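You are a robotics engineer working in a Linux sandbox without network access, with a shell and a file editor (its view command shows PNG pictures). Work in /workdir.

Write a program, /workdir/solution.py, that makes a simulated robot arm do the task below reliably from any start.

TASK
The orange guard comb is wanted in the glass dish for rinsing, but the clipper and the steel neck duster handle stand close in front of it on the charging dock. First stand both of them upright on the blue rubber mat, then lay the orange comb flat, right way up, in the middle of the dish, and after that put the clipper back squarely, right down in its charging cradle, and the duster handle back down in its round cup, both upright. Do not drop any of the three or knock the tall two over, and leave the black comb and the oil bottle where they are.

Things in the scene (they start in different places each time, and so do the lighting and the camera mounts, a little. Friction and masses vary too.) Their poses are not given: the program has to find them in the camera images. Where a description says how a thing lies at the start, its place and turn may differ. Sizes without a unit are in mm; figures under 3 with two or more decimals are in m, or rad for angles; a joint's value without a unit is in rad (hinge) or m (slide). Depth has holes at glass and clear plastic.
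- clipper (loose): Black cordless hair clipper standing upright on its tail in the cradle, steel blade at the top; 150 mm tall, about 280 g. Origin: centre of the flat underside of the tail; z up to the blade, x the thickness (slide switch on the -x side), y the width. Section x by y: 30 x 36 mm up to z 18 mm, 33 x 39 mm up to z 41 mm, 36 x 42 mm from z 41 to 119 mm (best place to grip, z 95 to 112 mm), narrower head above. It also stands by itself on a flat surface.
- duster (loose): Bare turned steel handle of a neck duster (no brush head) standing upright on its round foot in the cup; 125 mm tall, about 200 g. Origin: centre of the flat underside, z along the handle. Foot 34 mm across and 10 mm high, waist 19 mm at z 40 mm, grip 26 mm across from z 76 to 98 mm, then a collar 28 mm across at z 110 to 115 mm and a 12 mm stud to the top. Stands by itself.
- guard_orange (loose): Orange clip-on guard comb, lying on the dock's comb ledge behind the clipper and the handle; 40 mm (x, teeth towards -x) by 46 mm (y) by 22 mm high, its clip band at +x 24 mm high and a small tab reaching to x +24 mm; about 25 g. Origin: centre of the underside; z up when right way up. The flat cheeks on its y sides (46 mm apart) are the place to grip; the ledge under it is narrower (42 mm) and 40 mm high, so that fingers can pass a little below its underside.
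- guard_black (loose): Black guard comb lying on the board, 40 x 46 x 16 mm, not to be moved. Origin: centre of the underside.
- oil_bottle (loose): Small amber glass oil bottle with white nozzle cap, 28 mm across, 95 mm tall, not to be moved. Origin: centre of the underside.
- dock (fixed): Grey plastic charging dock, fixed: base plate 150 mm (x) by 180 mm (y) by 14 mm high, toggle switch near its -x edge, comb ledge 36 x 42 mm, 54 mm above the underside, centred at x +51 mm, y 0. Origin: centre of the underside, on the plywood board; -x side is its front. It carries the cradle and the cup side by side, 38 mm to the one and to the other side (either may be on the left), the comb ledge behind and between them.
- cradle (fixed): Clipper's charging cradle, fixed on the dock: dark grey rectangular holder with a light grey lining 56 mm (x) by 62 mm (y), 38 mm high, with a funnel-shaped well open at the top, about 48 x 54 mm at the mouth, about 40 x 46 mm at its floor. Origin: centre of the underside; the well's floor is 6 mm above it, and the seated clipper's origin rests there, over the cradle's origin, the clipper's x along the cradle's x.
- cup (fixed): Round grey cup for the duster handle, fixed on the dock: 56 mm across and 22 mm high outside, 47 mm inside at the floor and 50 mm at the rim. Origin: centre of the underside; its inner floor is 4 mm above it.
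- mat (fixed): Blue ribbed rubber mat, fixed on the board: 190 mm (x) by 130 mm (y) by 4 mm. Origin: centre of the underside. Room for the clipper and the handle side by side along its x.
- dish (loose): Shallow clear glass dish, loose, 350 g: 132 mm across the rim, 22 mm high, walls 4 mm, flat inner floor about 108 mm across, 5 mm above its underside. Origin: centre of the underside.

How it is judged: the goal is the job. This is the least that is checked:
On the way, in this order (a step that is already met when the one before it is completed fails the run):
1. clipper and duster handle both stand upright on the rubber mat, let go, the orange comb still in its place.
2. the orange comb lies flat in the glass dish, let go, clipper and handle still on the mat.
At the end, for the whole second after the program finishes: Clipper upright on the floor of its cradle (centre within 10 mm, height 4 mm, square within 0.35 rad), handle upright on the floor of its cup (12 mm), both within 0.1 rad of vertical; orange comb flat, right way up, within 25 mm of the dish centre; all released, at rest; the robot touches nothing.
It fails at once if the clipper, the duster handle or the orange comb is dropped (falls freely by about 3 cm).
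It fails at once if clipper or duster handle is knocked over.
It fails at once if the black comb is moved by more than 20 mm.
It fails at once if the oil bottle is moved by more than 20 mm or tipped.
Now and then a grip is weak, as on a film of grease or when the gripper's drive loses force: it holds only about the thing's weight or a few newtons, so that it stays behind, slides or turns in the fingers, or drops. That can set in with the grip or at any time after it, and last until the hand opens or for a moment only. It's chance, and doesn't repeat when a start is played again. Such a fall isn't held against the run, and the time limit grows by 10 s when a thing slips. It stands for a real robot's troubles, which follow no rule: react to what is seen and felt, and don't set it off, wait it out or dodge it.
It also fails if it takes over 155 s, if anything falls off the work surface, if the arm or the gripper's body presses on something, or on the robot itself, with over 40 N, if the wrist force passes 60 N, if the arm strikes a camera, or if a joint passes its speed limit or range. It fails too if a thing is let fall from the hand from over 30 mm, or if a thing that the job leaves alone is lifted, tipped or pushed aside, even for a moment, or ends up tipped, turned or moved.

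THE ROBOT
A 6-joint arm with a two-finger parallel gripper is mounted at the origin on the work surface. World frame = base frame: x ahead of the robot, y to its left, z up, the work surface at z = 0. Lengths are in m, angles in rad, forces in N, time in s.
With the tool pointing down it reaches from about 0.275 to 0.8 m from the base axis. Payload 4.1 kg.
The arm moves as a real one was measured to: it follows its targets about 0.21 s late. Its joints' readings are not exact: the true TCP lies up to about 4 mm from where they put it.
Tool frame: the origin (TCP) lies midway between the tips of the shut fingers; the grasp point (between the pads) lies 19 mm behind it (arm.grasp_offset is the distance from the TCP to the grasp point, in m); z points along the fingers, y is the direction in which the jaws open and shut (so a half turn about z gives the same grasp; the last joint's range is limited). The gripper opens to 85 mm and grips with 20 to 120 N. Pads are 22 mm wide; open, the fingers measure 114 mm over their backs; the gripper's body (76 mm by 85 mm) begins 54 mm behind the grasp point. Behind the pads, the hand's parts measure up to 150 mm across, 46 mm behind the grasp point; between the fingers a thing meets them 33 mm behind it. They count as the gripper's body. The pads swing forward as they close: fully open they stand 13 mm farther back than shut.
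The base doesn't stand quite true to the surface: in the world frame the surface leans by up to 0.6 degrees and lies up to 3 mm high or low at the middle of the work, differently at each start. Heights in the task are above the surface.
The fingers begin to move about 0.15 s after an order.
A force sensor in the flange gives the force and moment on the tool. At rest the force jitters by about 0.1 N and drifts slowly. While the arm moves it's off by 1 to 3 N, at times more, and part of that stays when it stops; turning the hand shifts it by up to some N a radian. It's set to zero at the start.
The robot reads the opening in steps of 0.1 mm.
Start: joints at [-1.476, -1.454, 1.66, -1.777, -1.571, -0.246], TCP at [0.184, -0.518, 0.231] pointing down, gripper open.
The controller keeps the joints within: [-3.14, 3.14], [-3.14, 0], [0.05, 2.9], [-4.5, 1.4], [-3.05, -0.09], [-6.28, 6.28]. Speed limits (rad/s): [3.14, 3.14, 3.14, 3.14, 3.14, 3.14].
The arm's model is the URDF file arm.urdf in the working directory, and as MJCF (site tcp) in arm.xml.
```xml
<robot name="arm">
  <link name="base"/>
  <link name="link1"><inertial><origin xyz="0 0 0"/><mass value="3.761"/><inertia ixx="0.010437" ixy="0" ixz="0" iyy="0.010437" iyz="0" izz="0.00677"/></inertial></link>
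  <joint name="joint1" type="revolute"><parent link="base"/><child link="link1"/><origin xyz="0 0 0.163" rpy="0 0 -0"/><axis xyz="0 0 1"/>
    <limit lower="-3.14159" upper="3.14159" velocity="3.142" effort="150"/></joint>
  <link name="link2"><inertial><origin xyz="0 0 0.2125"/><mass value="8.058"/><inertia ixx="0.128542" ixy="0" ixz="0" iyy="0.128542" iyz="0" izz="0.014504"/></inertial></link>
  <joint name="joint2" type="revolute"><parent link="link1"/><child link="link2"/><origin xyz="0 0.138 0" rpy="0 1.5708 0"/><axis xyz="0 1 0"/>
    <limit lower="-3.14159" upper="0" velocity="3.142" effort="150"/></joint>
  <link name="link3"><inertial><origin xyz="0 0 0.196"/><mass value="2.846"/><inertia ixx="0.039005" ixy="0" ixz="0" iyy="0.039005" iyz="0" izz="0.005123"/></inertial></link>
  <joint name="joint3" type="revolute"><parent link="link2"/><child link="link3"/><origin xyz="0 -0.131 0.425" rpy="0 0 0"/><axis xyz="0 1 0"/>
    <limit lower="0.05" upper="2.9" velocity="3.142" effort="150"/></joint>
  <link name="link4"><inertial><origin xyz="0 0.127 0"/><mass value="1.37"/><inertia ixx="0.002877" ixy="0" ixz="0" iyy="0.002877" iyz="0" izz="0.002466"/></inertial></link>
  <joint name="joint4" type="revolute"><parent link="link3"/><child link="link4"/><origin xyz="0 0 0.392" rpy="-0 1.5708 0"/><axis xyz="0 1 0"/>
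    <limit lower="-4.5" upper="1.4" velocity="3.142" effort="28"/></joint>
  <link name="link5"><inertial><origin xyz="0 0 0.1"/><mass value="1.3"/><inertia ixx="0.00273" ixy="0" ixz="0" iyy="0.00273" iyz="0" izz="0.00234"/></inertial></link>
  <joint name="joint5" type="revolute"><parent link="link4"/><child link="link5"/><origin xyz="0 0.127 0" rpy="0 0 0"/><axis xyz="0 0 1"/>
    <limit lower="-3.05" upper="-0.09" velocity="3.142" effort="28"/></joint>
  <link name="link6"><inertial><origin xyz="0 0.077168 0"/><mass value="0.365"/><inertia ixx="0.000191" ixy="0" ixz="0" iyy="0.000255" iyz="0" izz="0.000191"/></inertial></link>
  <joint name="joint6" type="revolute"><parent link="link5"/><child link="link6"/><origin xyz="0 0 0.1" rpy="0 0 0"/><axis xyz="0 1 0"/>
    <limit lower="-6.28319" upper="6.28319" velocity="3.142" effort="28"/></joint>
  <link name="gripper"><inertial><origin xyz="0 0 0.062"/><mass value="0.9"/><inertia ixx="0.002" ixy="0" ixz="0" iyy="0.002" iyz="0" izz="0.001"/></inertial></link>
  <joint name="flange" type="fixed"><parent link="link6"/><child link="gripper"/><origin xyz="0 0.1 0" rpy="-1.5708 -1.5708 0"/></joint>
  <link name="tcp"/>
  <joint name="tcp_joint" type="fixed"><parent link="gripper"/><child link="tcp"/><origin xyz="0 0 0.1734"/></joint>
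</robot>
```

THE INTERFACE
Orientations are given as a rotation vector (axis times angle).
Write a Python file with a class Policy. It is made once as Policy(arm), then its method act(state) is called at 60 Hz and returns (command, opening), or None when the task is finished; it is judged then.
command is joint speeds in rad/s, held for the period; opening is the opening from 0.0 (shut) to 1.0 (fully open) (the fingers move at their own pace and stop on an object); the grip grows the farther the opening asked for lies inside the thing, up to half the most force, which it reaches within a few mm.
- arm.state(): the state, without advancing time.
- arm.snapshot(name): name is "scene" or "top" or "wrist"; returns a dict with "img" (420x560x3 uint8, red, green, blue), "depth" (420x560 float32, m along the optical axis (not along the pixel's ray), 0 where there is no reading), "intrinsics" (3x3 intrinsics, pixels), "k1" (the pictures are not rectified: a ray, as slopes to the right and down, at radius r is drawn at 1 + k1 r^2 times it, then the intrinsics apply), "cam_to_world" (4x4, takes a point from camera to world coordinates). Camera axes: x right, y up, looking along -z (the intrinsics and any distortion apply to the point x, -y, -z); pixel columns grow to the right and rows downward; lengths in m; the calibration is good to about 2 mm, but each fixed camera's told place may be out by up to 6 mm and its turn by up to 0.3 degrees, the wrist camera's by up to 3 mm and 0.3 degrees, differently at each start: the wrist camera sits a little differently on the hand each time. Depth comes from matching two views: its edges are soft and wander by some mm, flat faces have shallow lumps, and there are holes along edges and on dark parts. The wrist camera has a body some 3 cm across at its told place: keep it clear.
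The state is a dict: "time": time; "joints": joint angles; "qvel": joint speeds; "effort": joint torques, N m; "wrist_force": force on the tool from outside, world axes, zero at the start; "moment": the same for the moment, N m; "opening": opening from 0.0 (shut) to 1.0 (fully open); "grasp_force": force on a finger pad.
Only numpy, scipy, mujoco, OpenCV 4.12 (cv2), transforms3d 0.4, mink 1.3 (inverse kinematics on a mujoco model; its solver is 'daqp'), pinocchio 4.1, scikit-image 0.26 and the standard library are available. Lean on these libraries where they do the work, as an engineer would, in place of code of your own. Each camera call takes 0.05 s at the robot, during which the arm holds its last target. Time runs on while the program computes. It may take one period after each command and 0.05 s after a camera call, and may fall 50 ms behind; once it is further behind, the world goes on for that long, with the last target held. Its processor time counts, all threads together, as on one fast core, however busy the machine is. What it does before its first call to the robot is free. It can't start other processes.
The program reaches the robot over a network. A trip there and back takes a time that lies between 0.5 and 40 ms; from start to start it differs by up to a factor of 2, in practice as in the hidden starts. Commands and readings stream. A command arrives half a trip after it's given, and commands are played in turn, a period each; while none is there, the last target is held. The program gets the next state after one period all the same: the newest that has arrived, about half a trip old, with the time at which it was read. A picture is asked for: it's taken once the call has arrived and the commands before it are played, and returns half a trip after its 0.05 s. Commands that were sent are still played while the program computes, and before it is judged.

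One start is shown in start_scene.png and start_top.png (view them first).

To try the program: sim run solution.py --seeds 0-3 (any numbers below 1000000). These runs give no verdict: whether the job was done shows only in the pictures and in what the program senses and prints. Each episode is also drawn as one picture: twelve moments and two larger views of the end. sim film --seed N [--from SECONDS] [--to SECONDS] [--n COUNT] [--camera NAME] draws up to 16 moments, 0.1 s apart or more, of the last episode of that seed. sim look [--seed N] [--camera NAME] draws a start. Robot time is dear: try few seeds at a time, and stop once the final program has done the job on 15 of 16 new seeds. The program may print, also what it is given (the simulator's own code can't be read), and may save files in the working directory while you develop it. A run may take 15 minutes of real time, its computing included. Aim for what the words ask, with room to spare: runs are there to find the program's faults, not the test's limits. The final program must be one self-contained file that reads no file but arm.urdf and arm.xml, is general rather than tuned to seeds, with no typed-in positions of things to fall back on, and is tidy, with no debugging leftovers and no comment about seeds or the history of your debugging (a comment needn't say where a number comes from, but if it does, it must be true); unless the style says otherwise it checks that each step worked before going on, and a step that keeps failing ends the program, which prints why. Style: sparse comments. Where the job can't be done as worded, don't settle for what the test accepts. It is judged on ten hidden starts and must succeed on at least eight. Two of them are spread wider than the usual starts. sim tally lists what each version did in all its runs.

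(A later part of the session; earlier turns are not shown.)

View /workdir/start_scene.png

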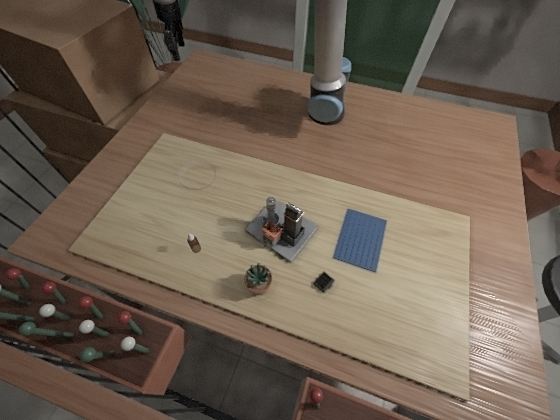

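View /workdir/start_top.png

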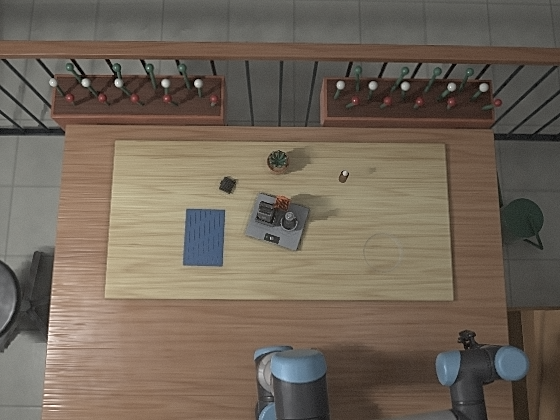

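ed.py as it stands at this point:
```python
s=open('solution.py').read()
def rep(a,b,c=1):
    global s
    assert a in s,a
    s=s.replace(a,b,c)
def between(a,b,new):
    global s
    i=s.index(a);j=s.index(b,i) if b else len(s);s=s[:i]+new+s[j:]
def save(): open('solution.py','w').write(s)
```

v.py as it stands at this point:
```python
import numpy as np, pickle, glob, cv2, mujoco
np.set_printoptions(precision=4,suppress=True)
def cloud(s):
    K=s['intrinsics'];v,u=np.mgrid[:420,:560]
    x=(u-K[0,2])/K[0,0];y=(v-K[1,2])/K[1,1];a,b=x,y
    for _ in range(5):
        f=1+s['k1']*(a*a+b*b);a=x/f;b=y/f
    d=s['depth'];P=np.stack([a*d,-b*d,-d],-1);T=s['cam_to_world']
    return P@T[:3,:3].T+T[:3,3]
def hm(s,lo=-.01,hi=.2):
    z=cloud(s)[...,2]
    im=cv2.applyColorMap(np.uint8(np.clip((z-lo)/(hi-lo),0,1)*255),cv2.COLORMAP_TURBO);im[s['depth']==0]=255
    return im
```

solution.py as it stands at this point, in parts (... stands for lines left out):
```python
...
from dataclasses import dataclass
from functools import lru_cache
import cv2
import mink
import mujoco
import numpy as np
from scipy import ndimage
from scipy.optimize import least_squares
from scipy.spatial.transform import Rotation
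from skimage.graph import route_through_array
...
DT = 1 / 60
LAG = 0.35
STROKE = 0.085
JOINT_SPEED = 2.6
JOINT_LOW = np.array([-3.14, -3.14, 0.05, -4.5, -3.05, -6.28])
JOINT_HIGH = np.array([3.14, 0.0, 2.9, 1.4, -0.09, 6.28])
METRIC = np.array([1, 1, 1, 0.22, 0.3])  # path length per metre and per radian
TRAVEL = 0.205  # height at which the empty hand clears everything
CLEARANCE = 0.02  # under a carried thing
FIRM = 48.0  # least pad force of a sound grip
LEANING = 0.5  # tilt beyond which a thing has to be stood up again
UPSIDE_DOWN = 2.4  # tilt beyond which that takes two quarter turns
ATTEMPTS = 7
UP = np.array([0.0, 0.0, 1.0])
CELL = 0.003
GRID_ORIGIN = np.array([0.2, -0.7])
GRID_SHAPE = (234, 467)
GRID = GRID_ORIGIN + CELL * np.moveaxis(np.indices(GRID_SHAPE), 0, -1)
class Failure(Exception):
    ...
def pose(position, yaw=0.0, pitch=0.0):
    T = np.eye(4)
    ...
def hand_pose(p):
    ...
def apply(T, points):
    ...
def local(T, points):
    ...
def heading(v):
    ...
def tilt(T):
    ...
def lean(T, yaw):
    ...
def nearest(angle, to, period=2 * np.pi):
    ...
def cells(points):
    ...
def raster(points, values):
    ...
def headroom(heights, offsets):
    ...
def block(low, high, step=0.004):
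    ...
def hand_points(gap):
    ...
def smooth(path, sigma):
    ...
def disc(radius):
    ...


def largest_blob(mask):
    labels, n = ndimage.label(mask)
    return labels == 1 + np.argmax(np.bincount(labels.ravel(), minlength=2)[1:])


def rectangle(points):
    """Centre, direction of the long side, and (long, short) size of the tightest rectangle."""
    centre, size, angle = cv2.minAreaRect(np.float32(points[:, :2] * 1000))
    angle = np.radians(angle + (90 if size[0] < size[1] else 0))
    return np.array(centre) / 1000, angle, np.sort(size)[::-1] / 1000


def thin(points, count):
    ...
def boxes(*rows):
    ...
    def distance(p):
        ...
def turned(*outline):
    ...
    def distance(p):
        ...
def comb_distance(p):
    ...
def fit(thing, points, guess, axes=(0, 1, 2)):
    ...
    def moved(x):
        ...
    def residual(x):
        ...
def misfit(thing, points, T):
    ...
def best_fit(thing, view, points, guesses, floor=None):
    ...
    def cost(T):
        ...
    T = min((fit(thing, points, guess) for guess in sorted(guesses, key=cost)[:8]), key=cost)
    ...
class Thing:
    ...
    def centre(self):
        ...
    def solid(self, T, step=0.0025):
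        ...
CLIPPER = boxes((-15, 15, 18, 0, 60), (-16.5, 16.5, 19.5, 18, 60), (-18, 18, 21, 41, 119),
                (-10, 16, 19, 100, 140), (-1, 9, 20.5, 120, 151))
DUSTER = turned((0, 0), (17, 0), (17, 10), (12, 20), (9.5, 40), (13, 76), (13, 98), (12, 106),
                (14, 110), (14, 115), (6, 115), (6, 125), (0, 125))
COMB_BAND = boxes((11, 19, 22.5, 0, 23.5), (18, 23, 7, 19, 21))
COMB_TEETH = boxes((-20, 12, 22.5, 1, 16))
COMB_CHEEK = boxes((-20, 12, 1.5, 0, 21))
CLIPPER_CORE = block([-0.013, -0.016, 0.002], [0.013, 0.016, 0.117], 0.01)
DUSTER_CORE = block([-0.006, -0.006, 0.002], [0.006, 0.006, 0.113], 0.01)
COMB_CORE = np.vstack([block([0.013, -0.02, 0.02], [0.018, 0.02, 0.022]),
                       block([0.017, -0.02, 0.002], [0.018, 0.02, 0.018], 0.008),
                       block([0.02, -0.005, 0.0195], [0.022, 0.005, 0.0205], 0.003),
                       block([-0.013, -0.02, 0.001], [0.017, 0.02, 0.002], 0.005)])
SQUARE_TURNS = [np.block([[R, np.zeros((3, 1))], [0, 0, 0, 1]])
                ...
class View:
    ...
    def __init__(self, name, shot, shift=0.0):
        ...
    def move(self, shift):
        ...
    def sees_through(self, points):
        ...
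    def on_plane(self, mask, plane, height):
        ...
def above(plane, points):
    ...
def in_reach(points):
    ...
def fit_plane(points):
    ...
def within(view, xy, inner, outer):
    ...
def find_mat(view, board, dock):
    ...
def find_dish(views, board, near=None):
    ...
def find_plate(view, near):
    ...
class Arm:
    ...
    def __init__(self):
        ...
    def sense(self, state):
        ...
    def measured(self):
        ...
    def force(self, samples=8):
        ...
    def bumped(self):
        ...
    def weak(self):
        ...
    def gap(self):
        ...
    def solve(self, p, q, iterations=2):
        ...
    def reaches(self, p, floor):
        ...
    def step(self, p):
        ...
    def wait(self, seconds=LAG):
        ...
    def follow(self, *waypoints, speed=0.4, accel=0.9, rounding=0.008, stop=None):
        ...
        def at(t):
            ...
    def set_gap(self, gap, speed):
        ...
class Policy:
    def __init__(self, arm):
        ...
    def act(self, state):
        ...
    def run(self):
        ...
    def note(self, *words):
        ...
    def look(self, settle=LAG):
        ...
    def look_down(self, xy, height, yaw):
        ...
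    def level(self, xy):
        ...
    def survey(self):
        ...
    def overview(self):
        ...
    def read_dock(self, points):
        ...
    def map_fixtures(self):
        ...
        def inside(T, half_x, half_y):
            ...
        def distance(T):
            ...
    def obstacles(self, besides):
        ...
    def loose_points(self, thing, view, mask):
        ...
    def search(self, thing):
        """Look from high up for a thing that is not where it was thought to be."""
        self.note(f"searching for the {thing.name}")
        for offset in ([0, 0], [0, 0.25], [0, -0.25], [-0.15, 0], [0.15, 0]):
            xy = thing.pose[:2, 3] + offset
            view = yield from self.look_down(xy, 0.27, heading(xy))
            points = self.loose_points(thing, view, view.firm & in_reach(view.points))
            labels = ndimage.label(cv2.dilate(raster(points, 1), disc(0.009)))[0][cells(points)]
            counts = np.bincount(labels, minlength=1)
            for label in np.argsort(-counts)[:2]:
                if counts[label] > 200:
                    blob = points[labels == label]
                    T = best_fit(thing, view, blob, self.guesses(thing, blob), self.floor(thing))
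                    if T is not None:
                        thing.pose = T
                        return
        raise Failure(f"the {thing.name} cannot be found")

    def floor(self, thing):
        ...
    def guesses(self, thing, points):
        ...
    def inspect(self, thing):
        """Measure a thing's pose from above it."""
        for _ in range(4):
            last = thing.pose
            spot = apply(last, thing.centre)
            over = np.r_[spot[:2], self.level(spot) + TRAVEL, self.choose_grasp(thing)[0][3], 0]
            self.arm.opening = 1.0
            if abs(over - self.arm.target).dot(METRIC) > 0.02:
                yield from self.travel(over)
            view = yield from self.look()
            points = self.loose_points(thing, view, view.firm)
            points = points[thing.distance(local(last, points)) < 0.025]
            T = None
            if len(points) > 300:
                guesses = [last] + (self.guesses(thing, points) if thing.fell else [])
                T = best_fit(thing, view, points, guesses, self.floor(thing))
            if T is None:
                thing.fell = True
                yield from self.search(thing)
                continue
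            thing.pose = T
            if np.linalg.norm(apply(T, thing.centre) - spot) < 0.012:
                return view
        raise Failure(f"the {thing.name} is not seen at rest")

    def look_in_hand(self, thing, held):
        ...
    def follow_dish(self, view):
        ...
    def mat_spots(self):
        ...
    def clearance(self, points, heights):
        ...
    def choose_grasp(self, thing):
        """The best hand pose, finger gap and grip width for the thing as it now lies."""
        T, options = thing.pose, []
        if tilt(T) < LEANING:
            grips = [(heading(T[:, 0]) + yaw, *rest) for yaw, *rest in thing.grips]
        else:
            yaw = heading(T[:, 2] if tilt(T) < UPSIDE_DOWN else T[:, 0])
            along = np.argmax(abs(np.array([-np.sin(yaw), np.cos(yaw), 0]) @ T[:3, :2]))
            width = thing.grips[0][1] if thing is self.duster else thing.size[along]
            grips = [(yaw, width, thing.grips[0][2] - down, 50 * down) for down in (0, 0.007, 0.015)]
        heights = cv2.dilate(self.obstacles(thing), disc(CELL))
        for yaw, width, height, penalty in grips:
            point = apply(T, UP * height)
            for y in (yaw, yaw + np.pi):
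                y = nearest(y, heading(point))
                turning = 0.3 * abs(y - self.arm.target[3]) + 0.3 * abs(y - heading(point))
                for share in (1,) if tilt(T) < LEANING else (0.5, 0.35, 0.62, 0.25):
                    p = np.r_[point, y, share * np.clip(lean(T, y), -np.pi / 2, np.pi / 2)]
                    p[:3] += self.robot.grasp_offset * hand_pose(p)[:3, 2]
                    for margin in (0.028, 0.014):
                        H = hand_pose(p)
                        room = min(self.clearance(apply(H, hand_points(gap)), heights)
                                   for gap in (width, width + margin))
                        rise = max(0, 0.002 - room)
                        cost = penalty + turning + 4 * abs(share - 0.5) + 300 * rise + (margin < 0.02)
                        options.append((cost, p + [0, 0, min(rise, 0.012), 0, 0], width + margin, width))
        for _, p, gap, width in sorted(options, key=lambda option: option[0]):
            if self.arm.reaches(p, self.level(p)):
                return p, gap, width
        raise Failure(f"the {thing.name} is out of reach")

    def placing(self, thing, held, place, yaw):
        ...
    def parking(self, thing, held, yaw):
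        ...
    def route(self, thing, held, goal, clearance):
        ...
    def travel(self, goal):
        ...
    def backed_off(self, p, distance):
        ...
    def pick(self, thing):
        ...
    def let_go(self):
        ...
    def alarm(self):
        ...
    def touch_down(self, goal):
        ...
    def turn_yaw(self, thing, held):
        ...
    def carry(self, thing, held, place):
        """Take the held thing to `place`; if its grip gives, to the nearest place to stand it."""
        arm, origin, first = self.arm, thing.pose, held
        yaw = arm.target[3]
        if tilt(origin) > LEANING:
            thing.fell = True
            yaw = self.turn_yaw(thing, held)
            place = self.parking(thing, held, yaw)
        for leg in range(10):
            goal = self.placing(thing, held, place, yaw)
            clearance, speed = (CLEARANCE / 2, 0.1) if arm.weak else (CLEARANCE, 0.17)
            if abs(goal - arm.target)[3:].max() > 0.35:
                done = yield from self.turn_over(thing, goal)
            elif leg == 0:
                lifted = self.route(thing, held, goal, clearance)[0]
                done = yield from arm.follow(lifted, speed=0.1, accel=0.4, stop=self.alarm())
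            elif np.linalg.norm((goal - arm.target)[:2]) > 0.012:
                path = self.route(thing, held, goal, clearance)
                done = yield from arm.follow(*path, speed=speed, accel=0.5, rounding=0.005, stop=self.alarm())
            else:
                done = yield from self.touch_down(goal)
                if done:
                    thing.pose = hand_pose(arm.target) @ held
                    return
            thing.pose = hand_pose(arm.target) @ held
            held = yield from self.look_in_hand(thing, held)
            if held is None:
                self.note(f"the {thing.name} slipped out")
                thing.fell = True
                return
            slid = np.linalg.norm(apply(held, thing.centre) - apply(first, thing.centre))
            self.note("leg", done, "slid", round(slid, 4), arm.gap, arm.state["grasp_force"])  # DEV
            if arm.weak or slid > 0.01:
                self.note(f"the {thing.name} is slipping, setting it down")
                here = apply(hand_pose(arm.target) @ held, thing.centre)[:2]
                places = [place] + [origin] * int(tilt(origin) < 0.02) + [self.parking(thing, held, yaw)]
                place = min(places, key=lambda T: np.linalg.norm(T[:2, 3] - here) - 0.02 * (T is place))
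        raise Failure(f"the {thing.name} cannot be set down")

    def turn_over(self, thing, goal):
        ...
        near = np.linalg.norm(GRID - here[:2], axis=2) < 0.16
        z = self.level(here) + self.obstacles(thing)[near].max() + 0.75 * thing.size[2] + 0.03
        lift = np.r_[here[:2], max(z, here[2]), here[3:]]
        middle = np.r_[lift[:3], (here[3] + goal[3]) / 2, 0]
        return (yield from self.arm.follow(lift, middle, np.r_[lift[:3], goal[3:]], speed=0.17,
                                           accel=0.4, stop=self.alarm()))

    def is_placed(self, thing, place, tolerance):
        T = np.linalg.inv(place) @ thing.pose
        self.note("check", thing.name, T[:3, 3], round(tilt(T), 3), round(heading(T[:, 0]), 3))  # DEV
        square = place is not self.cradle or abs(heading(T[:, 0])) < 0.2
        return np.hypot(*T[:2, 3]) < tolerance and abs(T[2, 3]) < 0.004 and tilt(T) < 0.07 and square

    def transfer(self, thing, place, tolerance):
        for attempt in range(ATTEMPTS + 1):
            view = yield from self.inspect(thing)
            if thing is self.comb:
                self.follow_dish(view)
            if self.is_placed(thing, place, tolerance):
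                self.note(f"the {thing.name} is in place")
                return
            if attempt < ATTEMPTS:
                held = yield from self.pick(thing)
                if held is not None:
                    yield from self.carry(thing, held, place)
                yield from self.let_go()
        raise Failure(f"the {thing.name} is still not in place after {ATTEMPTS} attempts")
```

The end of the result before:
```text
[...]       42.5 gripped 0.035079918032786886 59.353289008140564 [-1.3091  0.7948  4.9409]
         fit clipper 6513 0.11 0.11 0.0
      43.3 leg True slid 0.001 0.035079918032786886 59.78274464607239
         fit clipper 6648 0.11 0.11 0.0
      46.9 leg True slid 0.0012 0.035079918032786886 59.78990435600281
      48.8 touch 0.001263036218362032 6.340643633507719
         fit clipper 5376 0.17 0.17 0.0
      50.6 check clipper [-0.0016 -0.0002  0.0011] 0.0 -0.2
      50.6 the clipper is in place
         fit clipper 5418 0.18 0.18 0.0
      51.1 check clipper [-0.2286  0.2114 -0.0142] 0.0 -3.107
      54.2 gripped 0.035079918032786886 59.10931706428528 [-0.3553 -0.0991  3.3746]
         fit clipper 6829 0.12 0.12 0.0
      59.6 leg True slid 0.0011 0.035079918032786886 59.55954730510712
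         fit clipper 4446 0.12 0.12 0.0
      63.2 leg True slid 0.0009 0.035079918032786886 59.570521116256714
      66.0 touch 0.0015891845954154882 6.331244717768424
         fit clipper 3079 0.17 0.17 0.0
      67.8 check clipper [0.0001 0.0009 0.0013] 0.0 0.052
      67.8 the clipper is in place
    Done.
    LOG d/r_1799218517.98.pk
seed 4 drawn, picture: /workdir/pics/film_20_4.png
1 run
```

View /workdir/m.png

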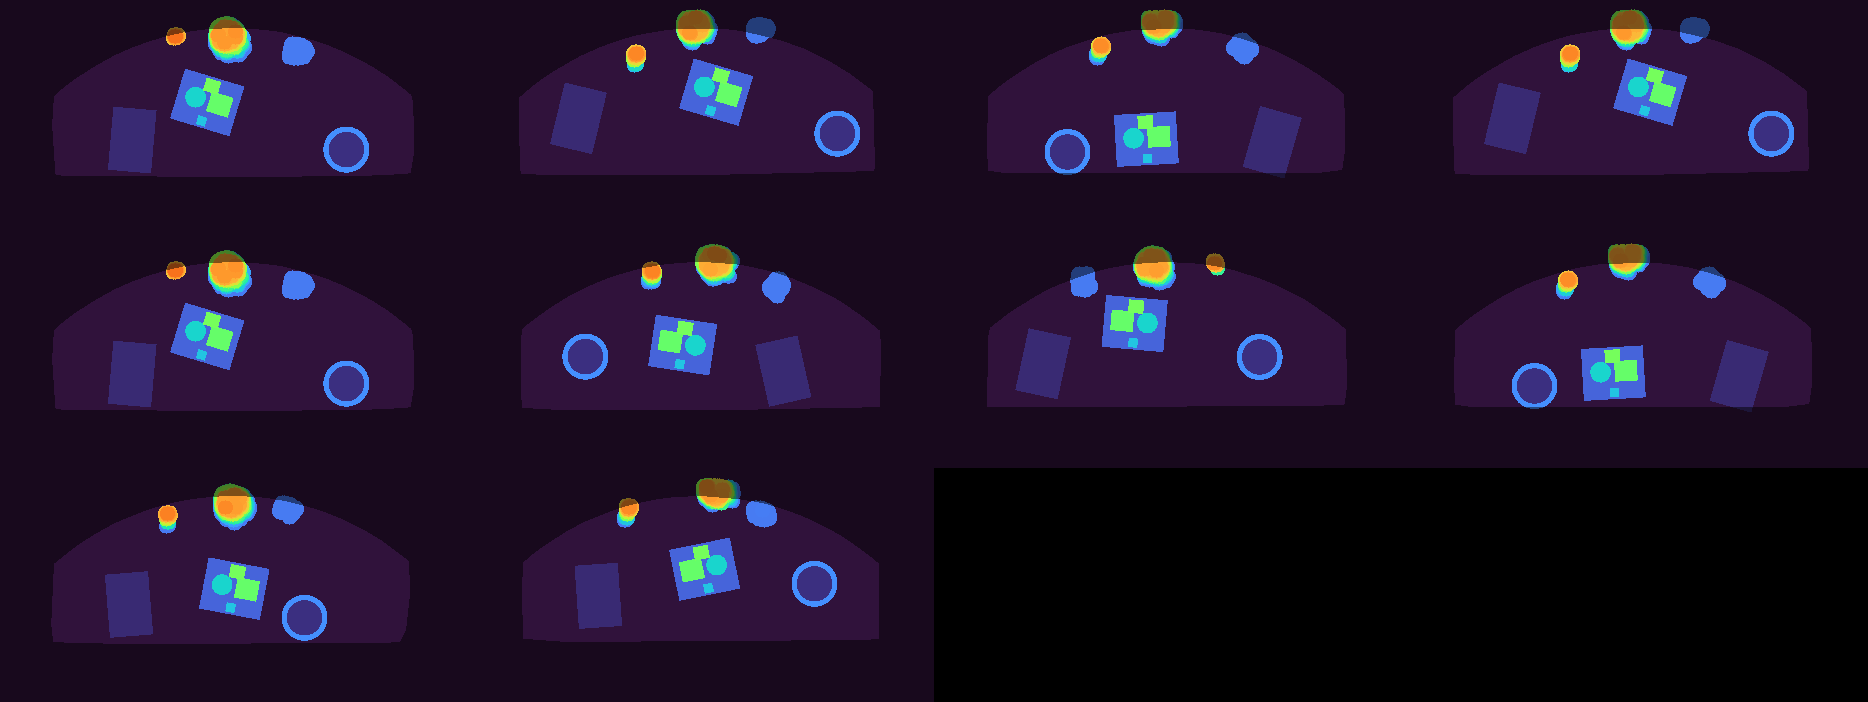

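```bash
cd /workdir; python - <<'E'
import ed
from ed import rep,between,save
rep('''            points = points[thing.distance(local(last, points)) < 0.025]
''','''            near = thing.distance(local(last, points)) < 0.025
            if thing.fell and near.any():
                labels = clusters(points)
                near = labels == np.bincount(labels[near]).argmax()
            points = points[near]
''')
rep('labels = ndimage.label(cv2.dilate(raster(points, 1), disc(0.009)))[0][cells(points)]','labels = clusters(points)')
rep('def rectangle(','''def clusters(points):
    return ndimage.label(cv2.dilate(raster(points, 1), disc(0.009)))[0][cells(points)]


def rectangle(''')
rep('for _ in range(4):\n            last','for _ in range(6):\n            last')
rep('rise = max(0, 0.002 - room)','rise = max(0, 0.002 + 0.003 * abs(p[4]) - room)')
between('    def is_placed','    def transfer','''    def is_placed(self, thing, place, tolerance):
        T = np.linalg.inv(place) @ thing.pose
        off, high = np.hypot(*T[:2, 3]), T[2, 3]
        square = place is not self.cradle or abs(heading(T[:, 0])) < 0.2
        placed = off < tolerance and abs(high) < 0.004 and tilt(T) < 0.07 and square
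        if placed:
            self.note(f"the {thing.name} is in place, {1000 * off:.1f} mm off centre, {1000 * high:+.1f} mm high")
        return placed

''')
rep('''                self.note(f"the {thing.name} is in place")
''','')
rep('''            if arm.weak or slid > 0.01:
                self.note(f"the {thing.name} is slipping, setting it down")
''','''            if not done:
                self.note(f"stopped with the {thing.name}, which has moved {1000 * slid:.0f} mm in the hand")
            if arm.weak or slid > 0.01:
                self.note(f"the grip on the {thing.name} is unsound, setting it down")
''')
save()
E
cp solution.py v3_dev.py; sed -i '/# DEV/d' solution.py; cat solution.py; awk 'length>120' solution.py
python - <<'E'
from v import *
I=[pickle.load(open(f,'rb'))['shots'][k][2]['img'][...,::-1] for f in('d/r_1799218509.37.pk','d/r_1799218517.98.pk') for k in(6,-1)]
cv2.imwrite('m.png',np.hstack(I))
E
```

View /workdir/m.png

```text
"""Clear the charging dock, lay the orange comb in the glass dish, put the tall things back.

Hand poses are (x, y, z, yaw, pitch): the jaw axis stays level and pitch turns about it.
Poses of things are 4x4 matrices. Skills are generators that yield joint speeds.
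"""
from dataclasses import dataclass
from functools import lru_cache

import cv2
import mink
import mujoco
import numpy as np
from scipy import ndimage
from scipy.optimize import least_squares
from scipy.spatial.transform import Rotation
from skimage.graph import route_through_array

cv2.setNumThreads(1)

DT = 1 / 60
LAG = 0.35
STROKE = 0.085
JOINT_SPEED = 2.6
JOINT_LOW = np.array([-3.14, -3.14, 0.05, -4.5, -3.05, -6.28])
JOINT_HIGH = np.array([3.14, 0.0, 2.9, 1.4, -0.09, 6.28])
METRIC = np.array([1, 1, 1, 0.22, 0.3])  # path length per metre and per radian
TRAVEL = 0.205  # height at which the empty hand clears everything
CLEARANCE = 0.02  # under a carried thing
FIRM = 48.0  # least pad force of a sound grip
LEANING = 0.5  # tilt beyond which a thing has to be stood up again
UPSIDE_DOWN = 2.4  # tilt beyond which that takes two quarter turns
ATTEMPTS = 7
UP = np.array([0.0, 0.0, 1.0])

CELL = 0.003
GRID_ORIGIN = np.array([0.2, -0.7])
GRID_SHAPE = (234, 467)
GRID = GRID_ORIGIN + CELL * np.moveaxis(np.indices(GRID_SHAPE), 0, -1)


class Failure(Exception):
    pass


# Geometry

def pose(position, yaw=0.0, pitch=0.0):
    T = np.eye(4)
    T[:3, :3] = Rotation.from_euler("ZY", [yaw, pitch]).as_matrix()
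    T[:3, 3] = position
    return T


def hand_pose(p):
    return pose(p[:3], p[3], p[4]) @ np.diag([1.0, -1.0, -1.0, 1.0])


def apply(T, points):
    return np.asarray(points) @ T[:3, :3].T + T[:3, 3]


def local(T, points):
    return (points - T[:3, 3]) @ T[:3, :3]


def heading(v):
    return np.arctan2(v[1], v[0])


def tilt(T):
    return np.arccos(np.clip(T[2, 2], -1, 1))


def lean(T, yaw):
    """How far T's z leans towards the direction `yaw`."""
    return np.arctan2(T[:2, 2] @ [np.cos(yaw), np.sin(yaw)], T[2, 2])


def nearest(angle, to, period=2 * np.pi):
    return angle - period * np.round((angle - to) / period)


def cells(points):
    ij = np.round((points[..., :2] - GRID_ORIGIN) / CELL).astype(int)
    return tuple(np.clip(ij[..., k], 0, GRID_SHAPE[k] - 1) for k in (0, 1))


def raster(points, values):
    grid = np.zeros(GRID_SHAPE, np.float32)
    np.maximum.at(grid, cells(points), np.float32(values))
    return grid


def headroom(heights, offsets):
    """For each cell, the lowest height at which points with these offsets clear a height map."""
    ij = np.round(offsets[:, :2] / CELL).astype(int)
    n = abs(ij).max() + 1
    underside = np.full((2 * n + 1, 2 * n + 1), np.inf)
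    np.minimum.at(underside, tuple((ij + n).T), offsets[:, 2])
    underside = ndimage.minimum_filter(underside, 3)
    layers = np.floor((underside - underside.min()) / 0.01)
    return np.max([cv2.dilate(heights, np.uint8(layers == k)) - underside[layers == k].min()
                   for k in np.unique(layers) if k < 20], axis=0)


def block(low, high, step=0.004):
    axes = [np.linspace(a, b, int((b - a) / step) + 2) for a, b in zip(low, high)]
    return np.stack(np.meshgrid(*axes), -1).reshape(-1, 3)


@lru_cache
def hand_points(gap):
    """Points that fill fingers, linkage, body, camera and wrist, in the tool frame."""
    tip, inner = -0.013 * (gap / STROKE) ** 2, gap / 2
    half = np.vstack([block([-0.011, inner, tip - 0.02], [0.011, inner + 0.011, tip]),
                      block([-0.015, inner, tip - 0.05], [0.015, inner + 0.018, tip - 0.02]),
                      block([-0.02, 0, -0.09], [0.02, max(inner + 0.033, 0.062), tip - 0.05], 0.006),
                      block([-0.038, 0, -0.125], [0.038, 0.043, -0.073], 0.007),
                      block([0.038, 0, -0.15], [0.092, 0.036, -0.122], 0.007),
                      block([-0.04, 0, -0.27], [0.04, 0.04, -0.125], 0.01)])
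    return np.vstack([half, half * [1, -1, 1]])


def smooth(path, sigma):
    pad = int(5 * sigma)
    padded = np.pad(path, ((pad, pad), (0, 0)), "reflect", reflect_type="odd")
    return ndimage.gaussian_filter1d(padded, sigma, axis=0)[pad:-pad]


def disc(radius):
    n = 2 * int(round(radius / CELL)) + 1
    return cv2.getStructuringElement(cv2.MORPH_ELLIPSE, (n, n))


def largest_blob(mask):
    labels, n = ndimage.label(mask)
    return labels == 1 + np.argmax(np.bincount(labels.ravel(), minlength=2)[1:])


def clusters(points):
    return ndimage.label(cv2.dilate(raster(points, 1), disc(0.009)))[0][cells(points)]


def rectangle(points):
    """Centre, direction of the long side, and (long, short) size of the tightest rectangle."""
    centre, size, angle = cv2.minAreaRect(np.float32(points[:, :2] * 1000))
    angle = np.radians(angle + (90 if size[0] < size[1] else 0))
    return np.array(centre) / 1000, angle, np.sort(size)[::-1] / 1000


def thin(points, count):
    return points[::max(1, len(points) // count)]


def boxes(*rows):
    """Distance to a union of boxes, each given as (x0, x1, half y, z0, z1) in mm."""
    x0, x1, y, z0, z1 = np.array(rows).T / 1000
    centre = np.c_[x0 + x1, 0 * y, z0 + z1] / 2
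    half = np.c_[x1 - x0, 2 * y, z1 - z0] / 2

    def distance(p):
        q = abs(p[:, None] - centre) - half
        return (np.linalg.norm(np.maximum(q, 0), axis=2) + np.minimum(q.max(2), 0)).min(1)
    return distance


def turned(*outline):
    """Distance to a surface of revolution, its outline given as (radius, z) in mm."""
    corners = np.array(outline) / 1000
    start, edge = corners[:-1], np.diff(corners, axis=0)

    def distance(p):
        q = np.c_[np.hypot(p[:, 0], p[:, 1]), p[:, 2]][:, None] - start
        t = np.clip((q * edge).sum(2) / (edge * edge).sum(1), 0, 1)
        return np.linalg.norm(q - t[..., None] * edge, axis=2).min(1)
    return distance


def comb_distance(p):
    """The teeth blur in the depth, so anything within their volume counts as on the comb."""
    cheek = COMB_CHEEK(np.c_[p[:, 0], abs(p[:, 1]) - 0.0212, p[:, 2]])
    return np.min([abs(COMB_BAND(p)), COMB_TEETH(p).clip(0), abs(cheek)], axis=0)


def fit(thing, points, guess, axes=(0, 1, 2)):
    """Fit a thing's pose to points, turning it only about the given world axes."""
    points, pivot, basis = thin(points, 400), apply(guess, thing.centre), np.eye(3)[list(axes)]

    def moved(x):
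        T = np.eye(4)
        T[:3, :3] = Rotation.from_rotvec(x[3:] @ basis).as_matrix() @ guess[:3, :3]
        T[:3, 3] = pivot + x[:3] - T[:3, :3] @ thing.centre
        return T

    def residual(x):
        return np.r_[thing.distance(local(moved(x), points)), 0.002 * x[3:]]

    x = np.zeros(3 + len(axes))
    for scale in (0.005, 0.001):
        x = least_squares(residual, x, loss="cauchy", f_scale=scale, max_nfev=15, ftol=1e-3,
                          x_scale=[1] * 3 + [20] * len(axes)).x
    return moved(x)


def misfit(thing, points, T):
    """0 when all points lie on the thing at pose T, 1 when none is within 4 mm of it."""
    return np.mean((abs(thing.distance(local(T, thin(points, 1500)))) / 0.004).clip(0, 1))


def best_fit(thing, view, points, guesses, floor=None):
    """The pose that best explains the points, or None. `floor` gives a resting thing's support."""
    def cost(T):
        total = misfit(thing, points, T) + 0.5 * view.sees_through(apply(T, thing.core))
        if floor:
            total += 15 * np.clip(abs(floor(thing.solid(T, 0.008))) - 0.003, 0, 0.02)
        return total + 0.025 * (T[:3, 2] @ thing.pose[:3, 2] < 0.7)

    T = min((fit(thing, points, guess) for guess in sorted(guesses, key=cost)[:8]), key=cost)
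    if tilt(T) < thing.tilt_noise:
        level = pose(apply(T, thing.centre) - thing.centre, heading(T[:, 0]))
        level = fit(thing, points, level, axes=(2,))
        T = level if cost(level) < cost(T) + 0.06 else T
    return T if misfit(thing, points, T) < 0.35 and cost(T) < 0.55 else None


@dataclass(eq=False)
class Thing:
    name: str
    distance: object
    core: np.ndarray  # points inside it, which no camera can see past
    size: tuple
    grips: list  # (hand yaw from the thing's x, width, height of the grasp point, penalty)
    tilt_noise: float  # a smaller fitted tilt is taken as none
    pose: np.ndarray = None
    fell: bool = False

    @property
    def centre(self):
        return UP * self.size[2] / 2

    def solid(self, T, step=0.0025):
        half = np.array(self.size) / 2
        return apply(T, block(-half, half, step) + self.centre)


CLIPPER = boxes((-15, 15, 18, 0, 60), (-16.5, 16.5, 19.5, 18, 60), (-18, 18, 21, 41, 119),
                (-10, 16, 19, 100, 140), (-1, 9, 20.5, 120, 151))
DUSTER = turned((0, 0), (17, 0), (17, 10), (12, 20), (9.5, 40), (13, 76), (13, 98), (12, 106),
                (14, 110), (14, 115), (6, 115), (6, 125), (0, 125))
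COMB_BAND = boxes((11, 19, 22.5, 0, 23.5), (18, 23, 7, 19, 21))
COMB_TEETH = boxes((-20, 12, 22.5, 1, 16))
COMB_CHEEK = boxes((-20, 12, 1.5, 0, 21))
CLIPPER_CORE = block([-0.013, -0.016, 0.002], [0.013, 0.016, 0.117], 0.01)
DUSTER_CORE = block([-0.006, -0.006, 0.002], [0.006, 0.006, 0.113], 0.01)
COMB_CORE = np.vstack([block([0.013, -0.02, 0.02], [0.018, 0.02, 0.022]),
                       block([0.017, -0.02, 0.002], [0.018, 0.02, 0.018], 0.008),
                       block([0.02, -0.005, 0.0195], [0.022, 0.005, 0.0205], 0.003),
                       block([-0.013, -0.02, 0.001], [0.017, 0.02, 0.002], 0.005)])
SQUARE_TURNS = [np.block([[R, np.zeros((3, 1))], [0, 0, 0, 1]])
                for R in Rotation.create_group("O").as_matrix()]


# Perception

class View:
    """One picture, as points in the world."""
    rays = {}

    def __init__(self, name, shot, shift=0.0):
        depth, T = shot["depth"], shot["cam_to_world"]
        if name not in self.rays:
            uv = np.float32(np.indices(depth.shape)[::-1].reshape(2, -1).T[:, None])
            xy = cv2.undistortPoints(uv, shot["intrinsics"], np.array([shot["k1"], 0, 0, 0]))
            xy = xy.reshape(*depth.shape, 2)
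            self.rays[name] = np.dstack([xy[..., 0], -xy[..., 1], -np.ones_like(depth)])
        self.shot = shot
        self.origin = T[:3, 3] + shift
        self.direction = self.rays[name] @ T[:3, :3].T
        self.points = self.origin + self.direction * depth[..., None]
        self.hole = depth == 0
        window = np.ones((3, 3), np.uint8)
        step = cv2.dilate(depth, window) - cv2.erode(np.where(self.hole, 9, depth), window)
        self.firm = ~self.hole & (step < 0.03 * depth)
        red, green, blue = cv2.split(np.float32(shot["img"]) + 1)
        redness, self.blueness = (red - green) / (red + green), (blue - red) / (blue + red)
        self.orange = redness > min(np.median(redness[::4, ::4]) + 0.09, 0.22)
        self.dark = green < 0.4 * np.median(green[::4, ::4])

    def move(self, shift):
        self.origin, self.points = self.origin + shift, self.points + shift

    def sees_through(self, points):
        """The share of the points that lie in what the picture shows to be empty space."""
        shot = self.shot
        p = (points - self.origin) @ shot["cam_to_world"][:3, :3] * [1, -1, -1]
        uv = cv2.projectPoints(p, np.zeros(3), np.zeros(3), shot["intrinsics"], np.array([shot["k1"], 0, 0, 0]))[0]
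        depth = ndimage.map_coordinates(shot["depth"], uv[:, 0].T[::-1], order=0)
        return np.mean(((depth - p[:, 2] - 0.003) / 0.005).clip(0, 1))

    def on_plane(self, mask, plane, height):
        """Where the masked pixels' rays meet the level `height` above a plane."""
        normal, d = np.r_[-plane[:2], 1], self.direction[mask]
        return self.origin + d * ((plane[2] + height - self.origin @ normal) / (d @ normal))[:, None]


def above(plane, points):
    return points[..., 2] - points[..., :2] @ plane[:2] - plane[2]


def in_reach(points):
    return (points[..., 0] > 0.28) & (np.hypot(points[..., 0], points[..., 1]) < 0.85)


def fit_plane(points):
    """The dominant, nearly level plane z = a x + b y + c."""
    points = thin(points, 6000)
    plane = np.array([0, 0, np.median(points[:, 2])])
    for band in (0.006, 0.005, 0.004, 0.003, 0.003, 0.002):
        near = points[abs(above(plane, points)) < band]
        plane = np.linalg.lstsq(np.c_[near[:, :2], np.ones(len(near))], near[:, 2], rcond=None)[0]
    return plane


def within(view, xy, inner, outer):
    distance = np.linalg.norm(view.points[..., :2] - xy, axis=2)
    return view.firm & (distance >= inner) & (distance < outer)


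def find_mat(view, board, dock):
    """Centre and yaw of the mat, and its pixels."""
    mask = (view.blueness > 0) & (abs(above(board, view.points)) < 0.025) & in_reach(view.points)
    mask &= within(view, dock, 0.11, 2)
    mask = ndimage.binary_opening(ndimage.binary_closing(mask, iterations=2), iterations=2)
    mask = largest_blob(mask)
    if mask.sum() < 300:
        raise Failure("the mat is not to be seen")
    centre, yaw, size = rectangle(view.on_plane(mask, board, 0.004))
    if abs(size - [0.19, 0.13]).max() > 0.035:
        raise Failure("the mat does not have the right size")
    return centre, yaw, mask & view.firm


def find_dish(views, board, near=None):
    """The dish's wall leaves a ring of holes in the depth."""
    r = CELL * np.hypot(*np.mgrid[-30:31, -30:31])
    ring, rest = abs(r - 0.061) < 0.006, (r < 0.04) | (abs(r - 0.083) < 0.005)
    kernel = np.float32(ring / ring.sum() - 0.5 * rest / rest.sum())
    score = 0
    for view in views:
        holes = view.on_plane(ndimage.binary_opening(view.hole, np.ones((2, 1)))
                              | ndimage.binary_opening(view.hole, np.ones((1, 2))), board, 0.012)
        marked = cv2.dilate(raster(holes[in_reach(holes)], 1), disc(CELL))
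        score = score + cv2.filter2D(marked, -1, kernel) / len(views)
    if near is not None:
        score[np.linalg.norm(GRID - near, axis=2) > 0.1] = 0
    if score.max() < 0.25:
        raise Failure("the dish is not to be seen")
    return GRID[largest_blob(score > 0.93 * score.max())].mean(0)


def find_plate(view, near):
    """Centre and yaw of the dock's base plate, and the board's plane around it."""
    board = fit_plane(view.points[within(view, near, 0.11, 0.18)])
    height = above(board, view.points)
    close = within(view, near, 0, 0.16)
    level = close & (abs(height - 0.014) < 0.003)
    plate = level & ndimage.binary_opening(ndimage.binary_closing(level), iterations=3)
    plate &= largest_blob(ndimage.binary_closing(close & (height > 0.011), iterations=2))
    plate &= view.blueness > np.median(view.blueness[plate]) - 0.06
    plate &= ndimage.binary_opening(ndimage.binary_closing(plate), iterations=2)
    if plate.sum() < 3000:
        raise Failure("the dock is not to be seen")
    centre, yaw, size = rectangle(view.points[plate])
    if abs(size - [0.18, 0.15]).max() > 0.012:
        raise Failure("the dock's plate does not have the right size")
    return centre, yaw + np.pi / 2, board


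# Motion

class Arm:
< truncated lines 382-722 >
            self.arm.opening = 1.0
            if abs(over - self.arm.target).dot(METRIC) > 0.02:
                yield from self.travel(over)
            view = yield from self.look()
            points = self.loose_points(thing, view, view.firm)
            near = thing.distance(local(last, points)) < 0.025
            if thing.fell and near.any():
                labels = clusters(points)
                near = labels == np.bincount(labels[near]).argmax()
            points = points[near]
            T = None
            if len(points) > 300:
                guesses = [last] + (self.guesses(thing, points) if thing.fell else [])
                T = best_fit(thing, view, points, guesses, self.floor(thing))
            if T is None:
                thing.fell = True
                yield from self.search(thing)
                continue
            thing.pose = T
            if np.linalg.norm(apply(T, thing.centre) - spot) < 0.012:
                return view
        raise Failure(f"the {thing.name} is not seen at rest")

    def look_in_hand(self, thing, held):
        """The thing's pose in the hand, or None if it is no longer there."""
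        view = yield from self.look()
        if self.arm.gap < 0.004:
            return None
        points = self.loose_points(thing, view, view.firm | view.between_fingers)
        expected = view.hand @ held
        points = points[thing.distance(local(expected, points)) < 0.03]
        guesses = [expected]
        if len(points) > 300:
            if misfit(thing, points, expected) > 0.25:
                guesses += [pose(-drop * UP) @ expected for drop in (0.01, 0.022, 0.035)]
            T = best_fit(thing, view, points, guesses)
            if T is not None:
                return np.linalg.inv(view.hand) @ T
        return held if self.arm.state["grasp_force"] > 0.2 else None

    def follow_dish(self, view):
        """The dish is loose: update its place whenever the camera is over it."""
        if np.linalg.norm(view.hand[:2, 3] - self.dish[:2, 3]) < 0.1:
            xy = find_dish([view], self.board, self.dish[:2, 3])
            self.dish[:2, 3] = xy
            self.map_fixtures()

    # Planning

    def mat_spots(self):
        spots = [self.mat @ pose([x, 0, 0]) for x in (-0.053, 0.053)]
        return sorted(spots, key=lambda T: -np.linalg.norm(T[:2, 3] - self.dock[:2, 3]))

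    def clearance(self, points, heights):
        return (above(self.board, points) - heights[cells(points)]).min()

    def choose_grasp(self, thing):
        """The best hand pose, finger gap and grip width for the thing as it now lies."""
        T, options = thing.pose, []
        if tilt(T) < LEANING:
            grips = [(heading(T[:, 0]) + yaw, *rest) for yaw, *rest in thing.grips]
        else:
            yaw = heading(T[:, 2] if tilt(T) < UPSIDE_DOWN else T[:, 0])
            along = np.argmax(abs(np.array([-np.sin(yaw), np.cos(yaw), 0]) @ T[:3, :2]))
            width = thing.grips[0][1] if thing is self.duster else thing.size[along]
            grips = [(yaw, width, thing.grips[0][2] - down, 50 * down) for down in (0, 0.007, 0.015)]
        heights = cv2.dilate(self.obstacles(thing), disc(CELL))
        for yaw, width, height, penalty in grips:
            point = apply(T, UP * height)
            for y in (yaw, yaw + np.pi):
                y = nearest(y, heading(point))
                turning = 0.3 * abs(y - self.arm.target[3]) + 0.3 * abs(y - heading(point))
                for share in (1,) if tilt(T) < LEANING else (0.5, 0.35, 0.62, 0.25):
                    p = np.r_[point, y, share * np.clip(lean(T, y), -np.pi / 2, np.pi / 2)]
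                    p[:3] += self.robot.grasp_offset * hand_pose(p)[:3, 2]
                    for margin in (0.028, 0.014):
                        H = hand_pose(p)
                        room = min(self.clearance(apply(H, hand_points(gap)), heights)
                                   for gap in (width, width + margin))
                        rise = max(0, 0.002 + 0.003 * abs(p[4]) - room)
                        cost = penalty + turning + 4 * abs(share - 0.5) + 300 * rise + (margin < 0.02)
                        options.append((cost, p + [0, 0, min(rise, 0.012), 0, 0], width + margin, width))
        for _, p, gap, width in sorted(options, key=lambda option: option[0]):
            if self.arm.reaches(p, self.level(p)):
                return p, gap, width
        raise Failure(f"the {thing.name} is out of reach")

    def placing(self, thing, held, place, yaw):
        """The hand pose that sets the held thing down at a place, upright if the wrist allows."""
        pitch = np.arctan2(-held[0, 2], -held[2, 2])
        p = np.array([0, 0, 0, yaw, pitch if abs(pitch) < 1.4 else pitch - np.sign(pitch) * np.pi / 2])
        if place is self.cradle:
            p[3] += heading(place[:, 0]) - heading((hand_pose(p) @ held)[:, 0])
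            p[3] = nearest(p[3], 0.8 * yaw)
        H = hand_pose(p)
        lowest = min(thing.solid(H @ held, 1)[:, 2].min(), apply(H, hand_points(self.arm.gap))[:, 2].min())
        p[:3] = place[:3, 3] - np.r_[apply(H @ held, thing.centre)[:2], lowest]
        return p

    def parking(self, thing, held, yaw):
        """The nearest free, flat place to set the held thing down."""
        heights = self.obstacles(thing)
        foot = disc(np.hypot(*thing.size[:2]) / 2 + 0.004)
        high, low = cv2.dilate(heights, foot), cv2.erode(heights, foot)
        hand = apply(hand_pose(self.placing(thing, held, np.eye(4), yaw)), hand_points(0.075))
        free = ((high == low) & (high < 0.015) & (headroom(heights, hand) <= high + 0.001) & self.on_board
                & (np.linalg.norm(GRID - self.dish[:2, 3], axis=2) > 0.07)
                & (abs(np.linalg.norm(GRID, axis=2) - 0.55) < 0.2))
        if not free.any():
            raise Failure(f"there is no room to set the {thing.name} down")
        here = apply(hand_pose(self.arm.target) @ held, thing.centre)[:2]
        k = np.argmin(np.linalg.norm(GRID[free] - here, axis=1))
        return pose(np.r_[GRID[free][k], self.level(GRID[free][k]) + high[free][k]])

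    def route(self, thing, held, goal, clearance):
        """A low path for the loaded hand that goes around tall things."""
        start, heights = self.arm.target, self.obstacles(thing)
        H = hand_pose(np.r_[0, 0, 0, goal[3:]])
        offsets = np.vstack([thing.solid(H @ held), apply(H, hand_points(self.arm.gap))])
        need = cv2.dilate(np.float32(headroom(heights, offsets)), disc(0.006)) + clearance
        extra = ndimage.gaussian_filter(cv2.dilate(need - need.min(), disc(0.012)), 2)
        cost = 1 + 50 * extra + 2 * ~self.on_board + 100 * (abs(np.linalg.norm(GRID, axis=2) - 0.55) > 0.24)
        ends = [tuple(map(int, cells(p))) for p in (start, goal)]
        xy = GRID[tuple(np.array(route_through_array(cost, *ends)[0]).T)]
        xy = smooth(np.r_[[start[:2]], xy, [goal[:2]]], 6)
        arc = np.r_[0, np.cumsum(np.linalg.norm(np.diff(xy, axis=0), axis=1))]
        z = ndimage.maximum_filter1d(need[cells(xy)], 5) + xy @ self.board[:2] + self.board[2]
        z[0] = max(z[0], start[2])
        z = (z - 0.8 * abs(arc[:, None] - arc)).max(1)
        turned_by = np.outer((arc / np.clip(arc[-1], 1e-6, 0.1)).clip(0, 1), goal[3:] - start[3:])
        return np.c_[xy, z, start[3:] + turned_by]

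    # Handling

    def travel(self, goal):
        here = self.arm.target
        safe = self.level(goal) + TRAVEL
        lift = np.r_[here[:2], max(here[2], safe), here[3:]]
        over = np.r_[goal[:2], max(goal[2], safe), goal[3:]]
        middle = (lift + over) / 2
        middle[:2] *= max(1, 0.36 / np.linalg.norm(middle[:2]))
        yield from self.arm.follow(lift, middle, over, goal, speed=0.45, accel=1.1)

    def backed_off(self, p, distance):
        return np.r_[apply(hand_pose(p), [0, 0, -distance]), p[3:]]

    def pick(self, thing):
        """Grip the thing. Returns its pose in the hand, or None."""
        arm = self.arm
        grasp, gap, width = self.choose_grasp(thing)
        arm.opening = gap / STROKE
        before = self.backed_off(grasp, min(0.07, arm.target[2] - grasp[2]))
        over = np.r_[before[:2], arm.target[2], before[3:]]
        yield from arm.follow(over, before, accel=0.7, rounding=0.004)
        if not (yield from arm.follow(grasp, speed=0.08, accel=0.5, stop=arm.bumped)):
            self.note(f"bumped on the way to the {thing.name}")
            return None
        yield from arm.wait(0.25)
        for _ in range(3):
            yield from arm.set_gap(width - 0.005, 0.06)
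            arm.opening = 0.0
            yield from arm.wait(0.4)
            if abs(arm.gap - width) > 0.008:
                break
            if not arm.weak:
                return np.linalg.inv(hand_pose(arm.target)) @ thing.pose
            self.note(f"weak grip on the {thing.name}, gripping again")
            arm.opening = gap / STROKE
            yield from arm.wait(0.5)
        return None

    def let_go(self):
        arm = self.arm
        arm.opening = arm.gap / STROKE
        yield from arm.set_gap(min(arm.gap + 0.02, STROKE), 0.05)
        yield from arm.wait(0.25)
        clear = self.backed_off(arm.target, 0.06)
        up = np.r_[clear[:2], max(clear[2], self.level(clear) + TRAVEL), clear[3:]]
        yield from arm.follow(clear, up, speed=0.25, accel=0.7)

    def alarm(self):
        """A test for anything felt from now on: a grip that gives, or a bump."""
        arm = self.arm
        gap, firm = arm.gap, not arm.weak
        return lambda: (firm and arm.weak) or abs(arm.gap - gap) > 0.003 or arm.bumped()

    def touch_down(self, goal):
        """Lower the held thing until it bears on its support. False if it met something else."""
        arm, alarm = self.arm, self.alarm()
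        over = np.r_[goal[:2], arm.target[2], goal[3:]]
        near = np.r_[goal[:2], min(over[2], goal[2] + 0.007), goal[3:]]
        yield from arm.follow(over, speed=0.05, accel=0.4)
        if not (yield from arm.follow(near, speed=0.06, accel=0.4, stop=alarm)):
            return False
        yield from arm.wait(0.3)
        if alarm():
            return False
        rest = arm.force()[2]
        while arm.force(2)[2] - rest < 2.5 and arm.target[2] > goal[2] - (0.004 if arm.weak else 0.012):
            yield from arm.step(arm.target - [0, 0, 0.01 * DT, 0, 0])
        z = arm.measured()[2, 3]
        yield from arm.follow(np.r_[arm.target[:2], z + 0.0002, arm.target[3:]], accel=2)
        yield from arm.wait(0.2)
        return True

    def turn_yaw(self, thing, held):
        """A hand yaw at which the thing can be stood upright near here."""
        here = self.arm.target
        for turn in sorted(np.linspace(-np.pi, np.pi, 13), key=abs):
            yaw = here[3] + turn
            goal = self.placing(thing, held, self.parking(thing, held, yaw), yaw)
            if self.arm.reaches(goal, self.level(goal) + 0.06):
                return yaw
        raise Failure(f"the {thing.name} cannot be stood up within reach")

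    def carry(self, thing, held, place):
        """Take the held thing to `place`; if its grip gives, to the nearest place to stand it."""
        arm, origin, first = self.arm, thing.pose, held
        yaw = arm.target[3]
        if tilt(origin) > LEANING:
            thing.fell = True
            yaw = self.turn_yaw(thing, held)
            place = self.parking(thing, held, yaw)
        for leg in range(10):
            goal = self.placing(thing, held, place, yaw)
            clearance, speed = (CLEARANCE / 2, 0.1) if arm.weak else (CLEARANCE, 0.17)
            if abs(goal - arm.target)[3:].max() > 0.35:
                done = yield from self.turn_over(thing, goal)
            elif leg == 0:
                lifted = self.route(thing, held, goal, clearance)[0]
                done = yield from arm.follow(lifted, speed=0.1, accel=0.4, stop=self.alarm())
            elif np.linalg.norm((goal - arm.target)[:2]) > 0.012:
                path = self.route(thing, held, goal, clearance)
                done = yield from arm.follow(*path, speed=speed, accel=0.5, rounding=0.005, stop=self.alarm())
            else:
                done = yield from self.touch_down(goal)
                if done:
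                    thing.pose = hand_pose(arm.target) @ held
                    return
            thing.pose = hand_pose(arm.target) @ held
            held = yield from self.look_in_hand(thing, held)
            if held is None:
                self.note(f"the {thing.name} slipped out")
                thing.fell = True
                return
            slid = np.linalg.norm(apply(held, thing.centre) - apply(first, thing.centre))
            if not done:
                self.note(f"stopped with the {thing.name}, which has moved {1000 * slid:.0f} mm in the hand")
            if arm.weak or slid > 0.01:
                self.note(f"the grip on the {thing.name} is unsound, setting it down")
                here = apply(hand_pose(arm.target) @ held, thing.centre)[:2]
                places = [place] + [origin] * int(tilt(origin) < 0.02) + [self.parking(thing, held, yaw)]
                place = min(places, key=lambda T: np.linalg.norm(T[:2, 3] - here) - 0.02 * (T is place))
        raise Failure(f"the {thing.name} cannot be set down")

    def turn_over(self, thing, goal):
        """Lift the thing until it can swing freely, and turn the hand to the goal's attitude."""
        here = self.arm.target
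        near = np.linalg.norm(GRID - here[:2], axis=2) < 0.16
        z = self.level(here) + self.obstacles(thing)[near].max() + 0.75 * thing.size[2] + 0.03
        lift = np.r_[here[:2], max(z, here[2]), here[3:]]
        middle = np.r_[lift[:3], (here[3] + goal[3]) / 2, 0]
        return (yield from self.arm.follow(lift, middle, np.r_[lift[:3], goal[3:]], speed=0.17,
                                           accel=0.4, stop=self.alarm()))

    def is_placed(self, thing, place, tolerance):
        T = np.linalg.inv(place) @ thing.pose
        off, high = np.hypot(*T[:2, 3]), T[2, 3]
        square = place is not self.cradle or abs(heading(T[:, 0])) < 0.2
        placed = off < tolerance and abs(high) < 0.004 and tilt(T) < 0.07 and square
        if placed:
            self.note(f"the {thing.name} is in place, {1000 * off:.1f} mm off centre, {1000 * high:+.1f} mm high")
        return placed

    def transfer(self, thing, place, tolerance):
        for attempt in range(ATTEMPTS + 1):
            view = yield from self.inspect(thing)
            if thing is self.comb:
                self.follow_dish(view)
            if self.is_placed(thing, place, tolerance):
                return
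            if attempt < ATTEMPTS:
                held = yield from self.pick(thing)
                if held is not None:
                    yield from self.carry(thing, held, place)
                yield from self.let_go()
        raise Failure(f"the {thing.name} is still not in place after {ATTEMPTS} attempts")
```

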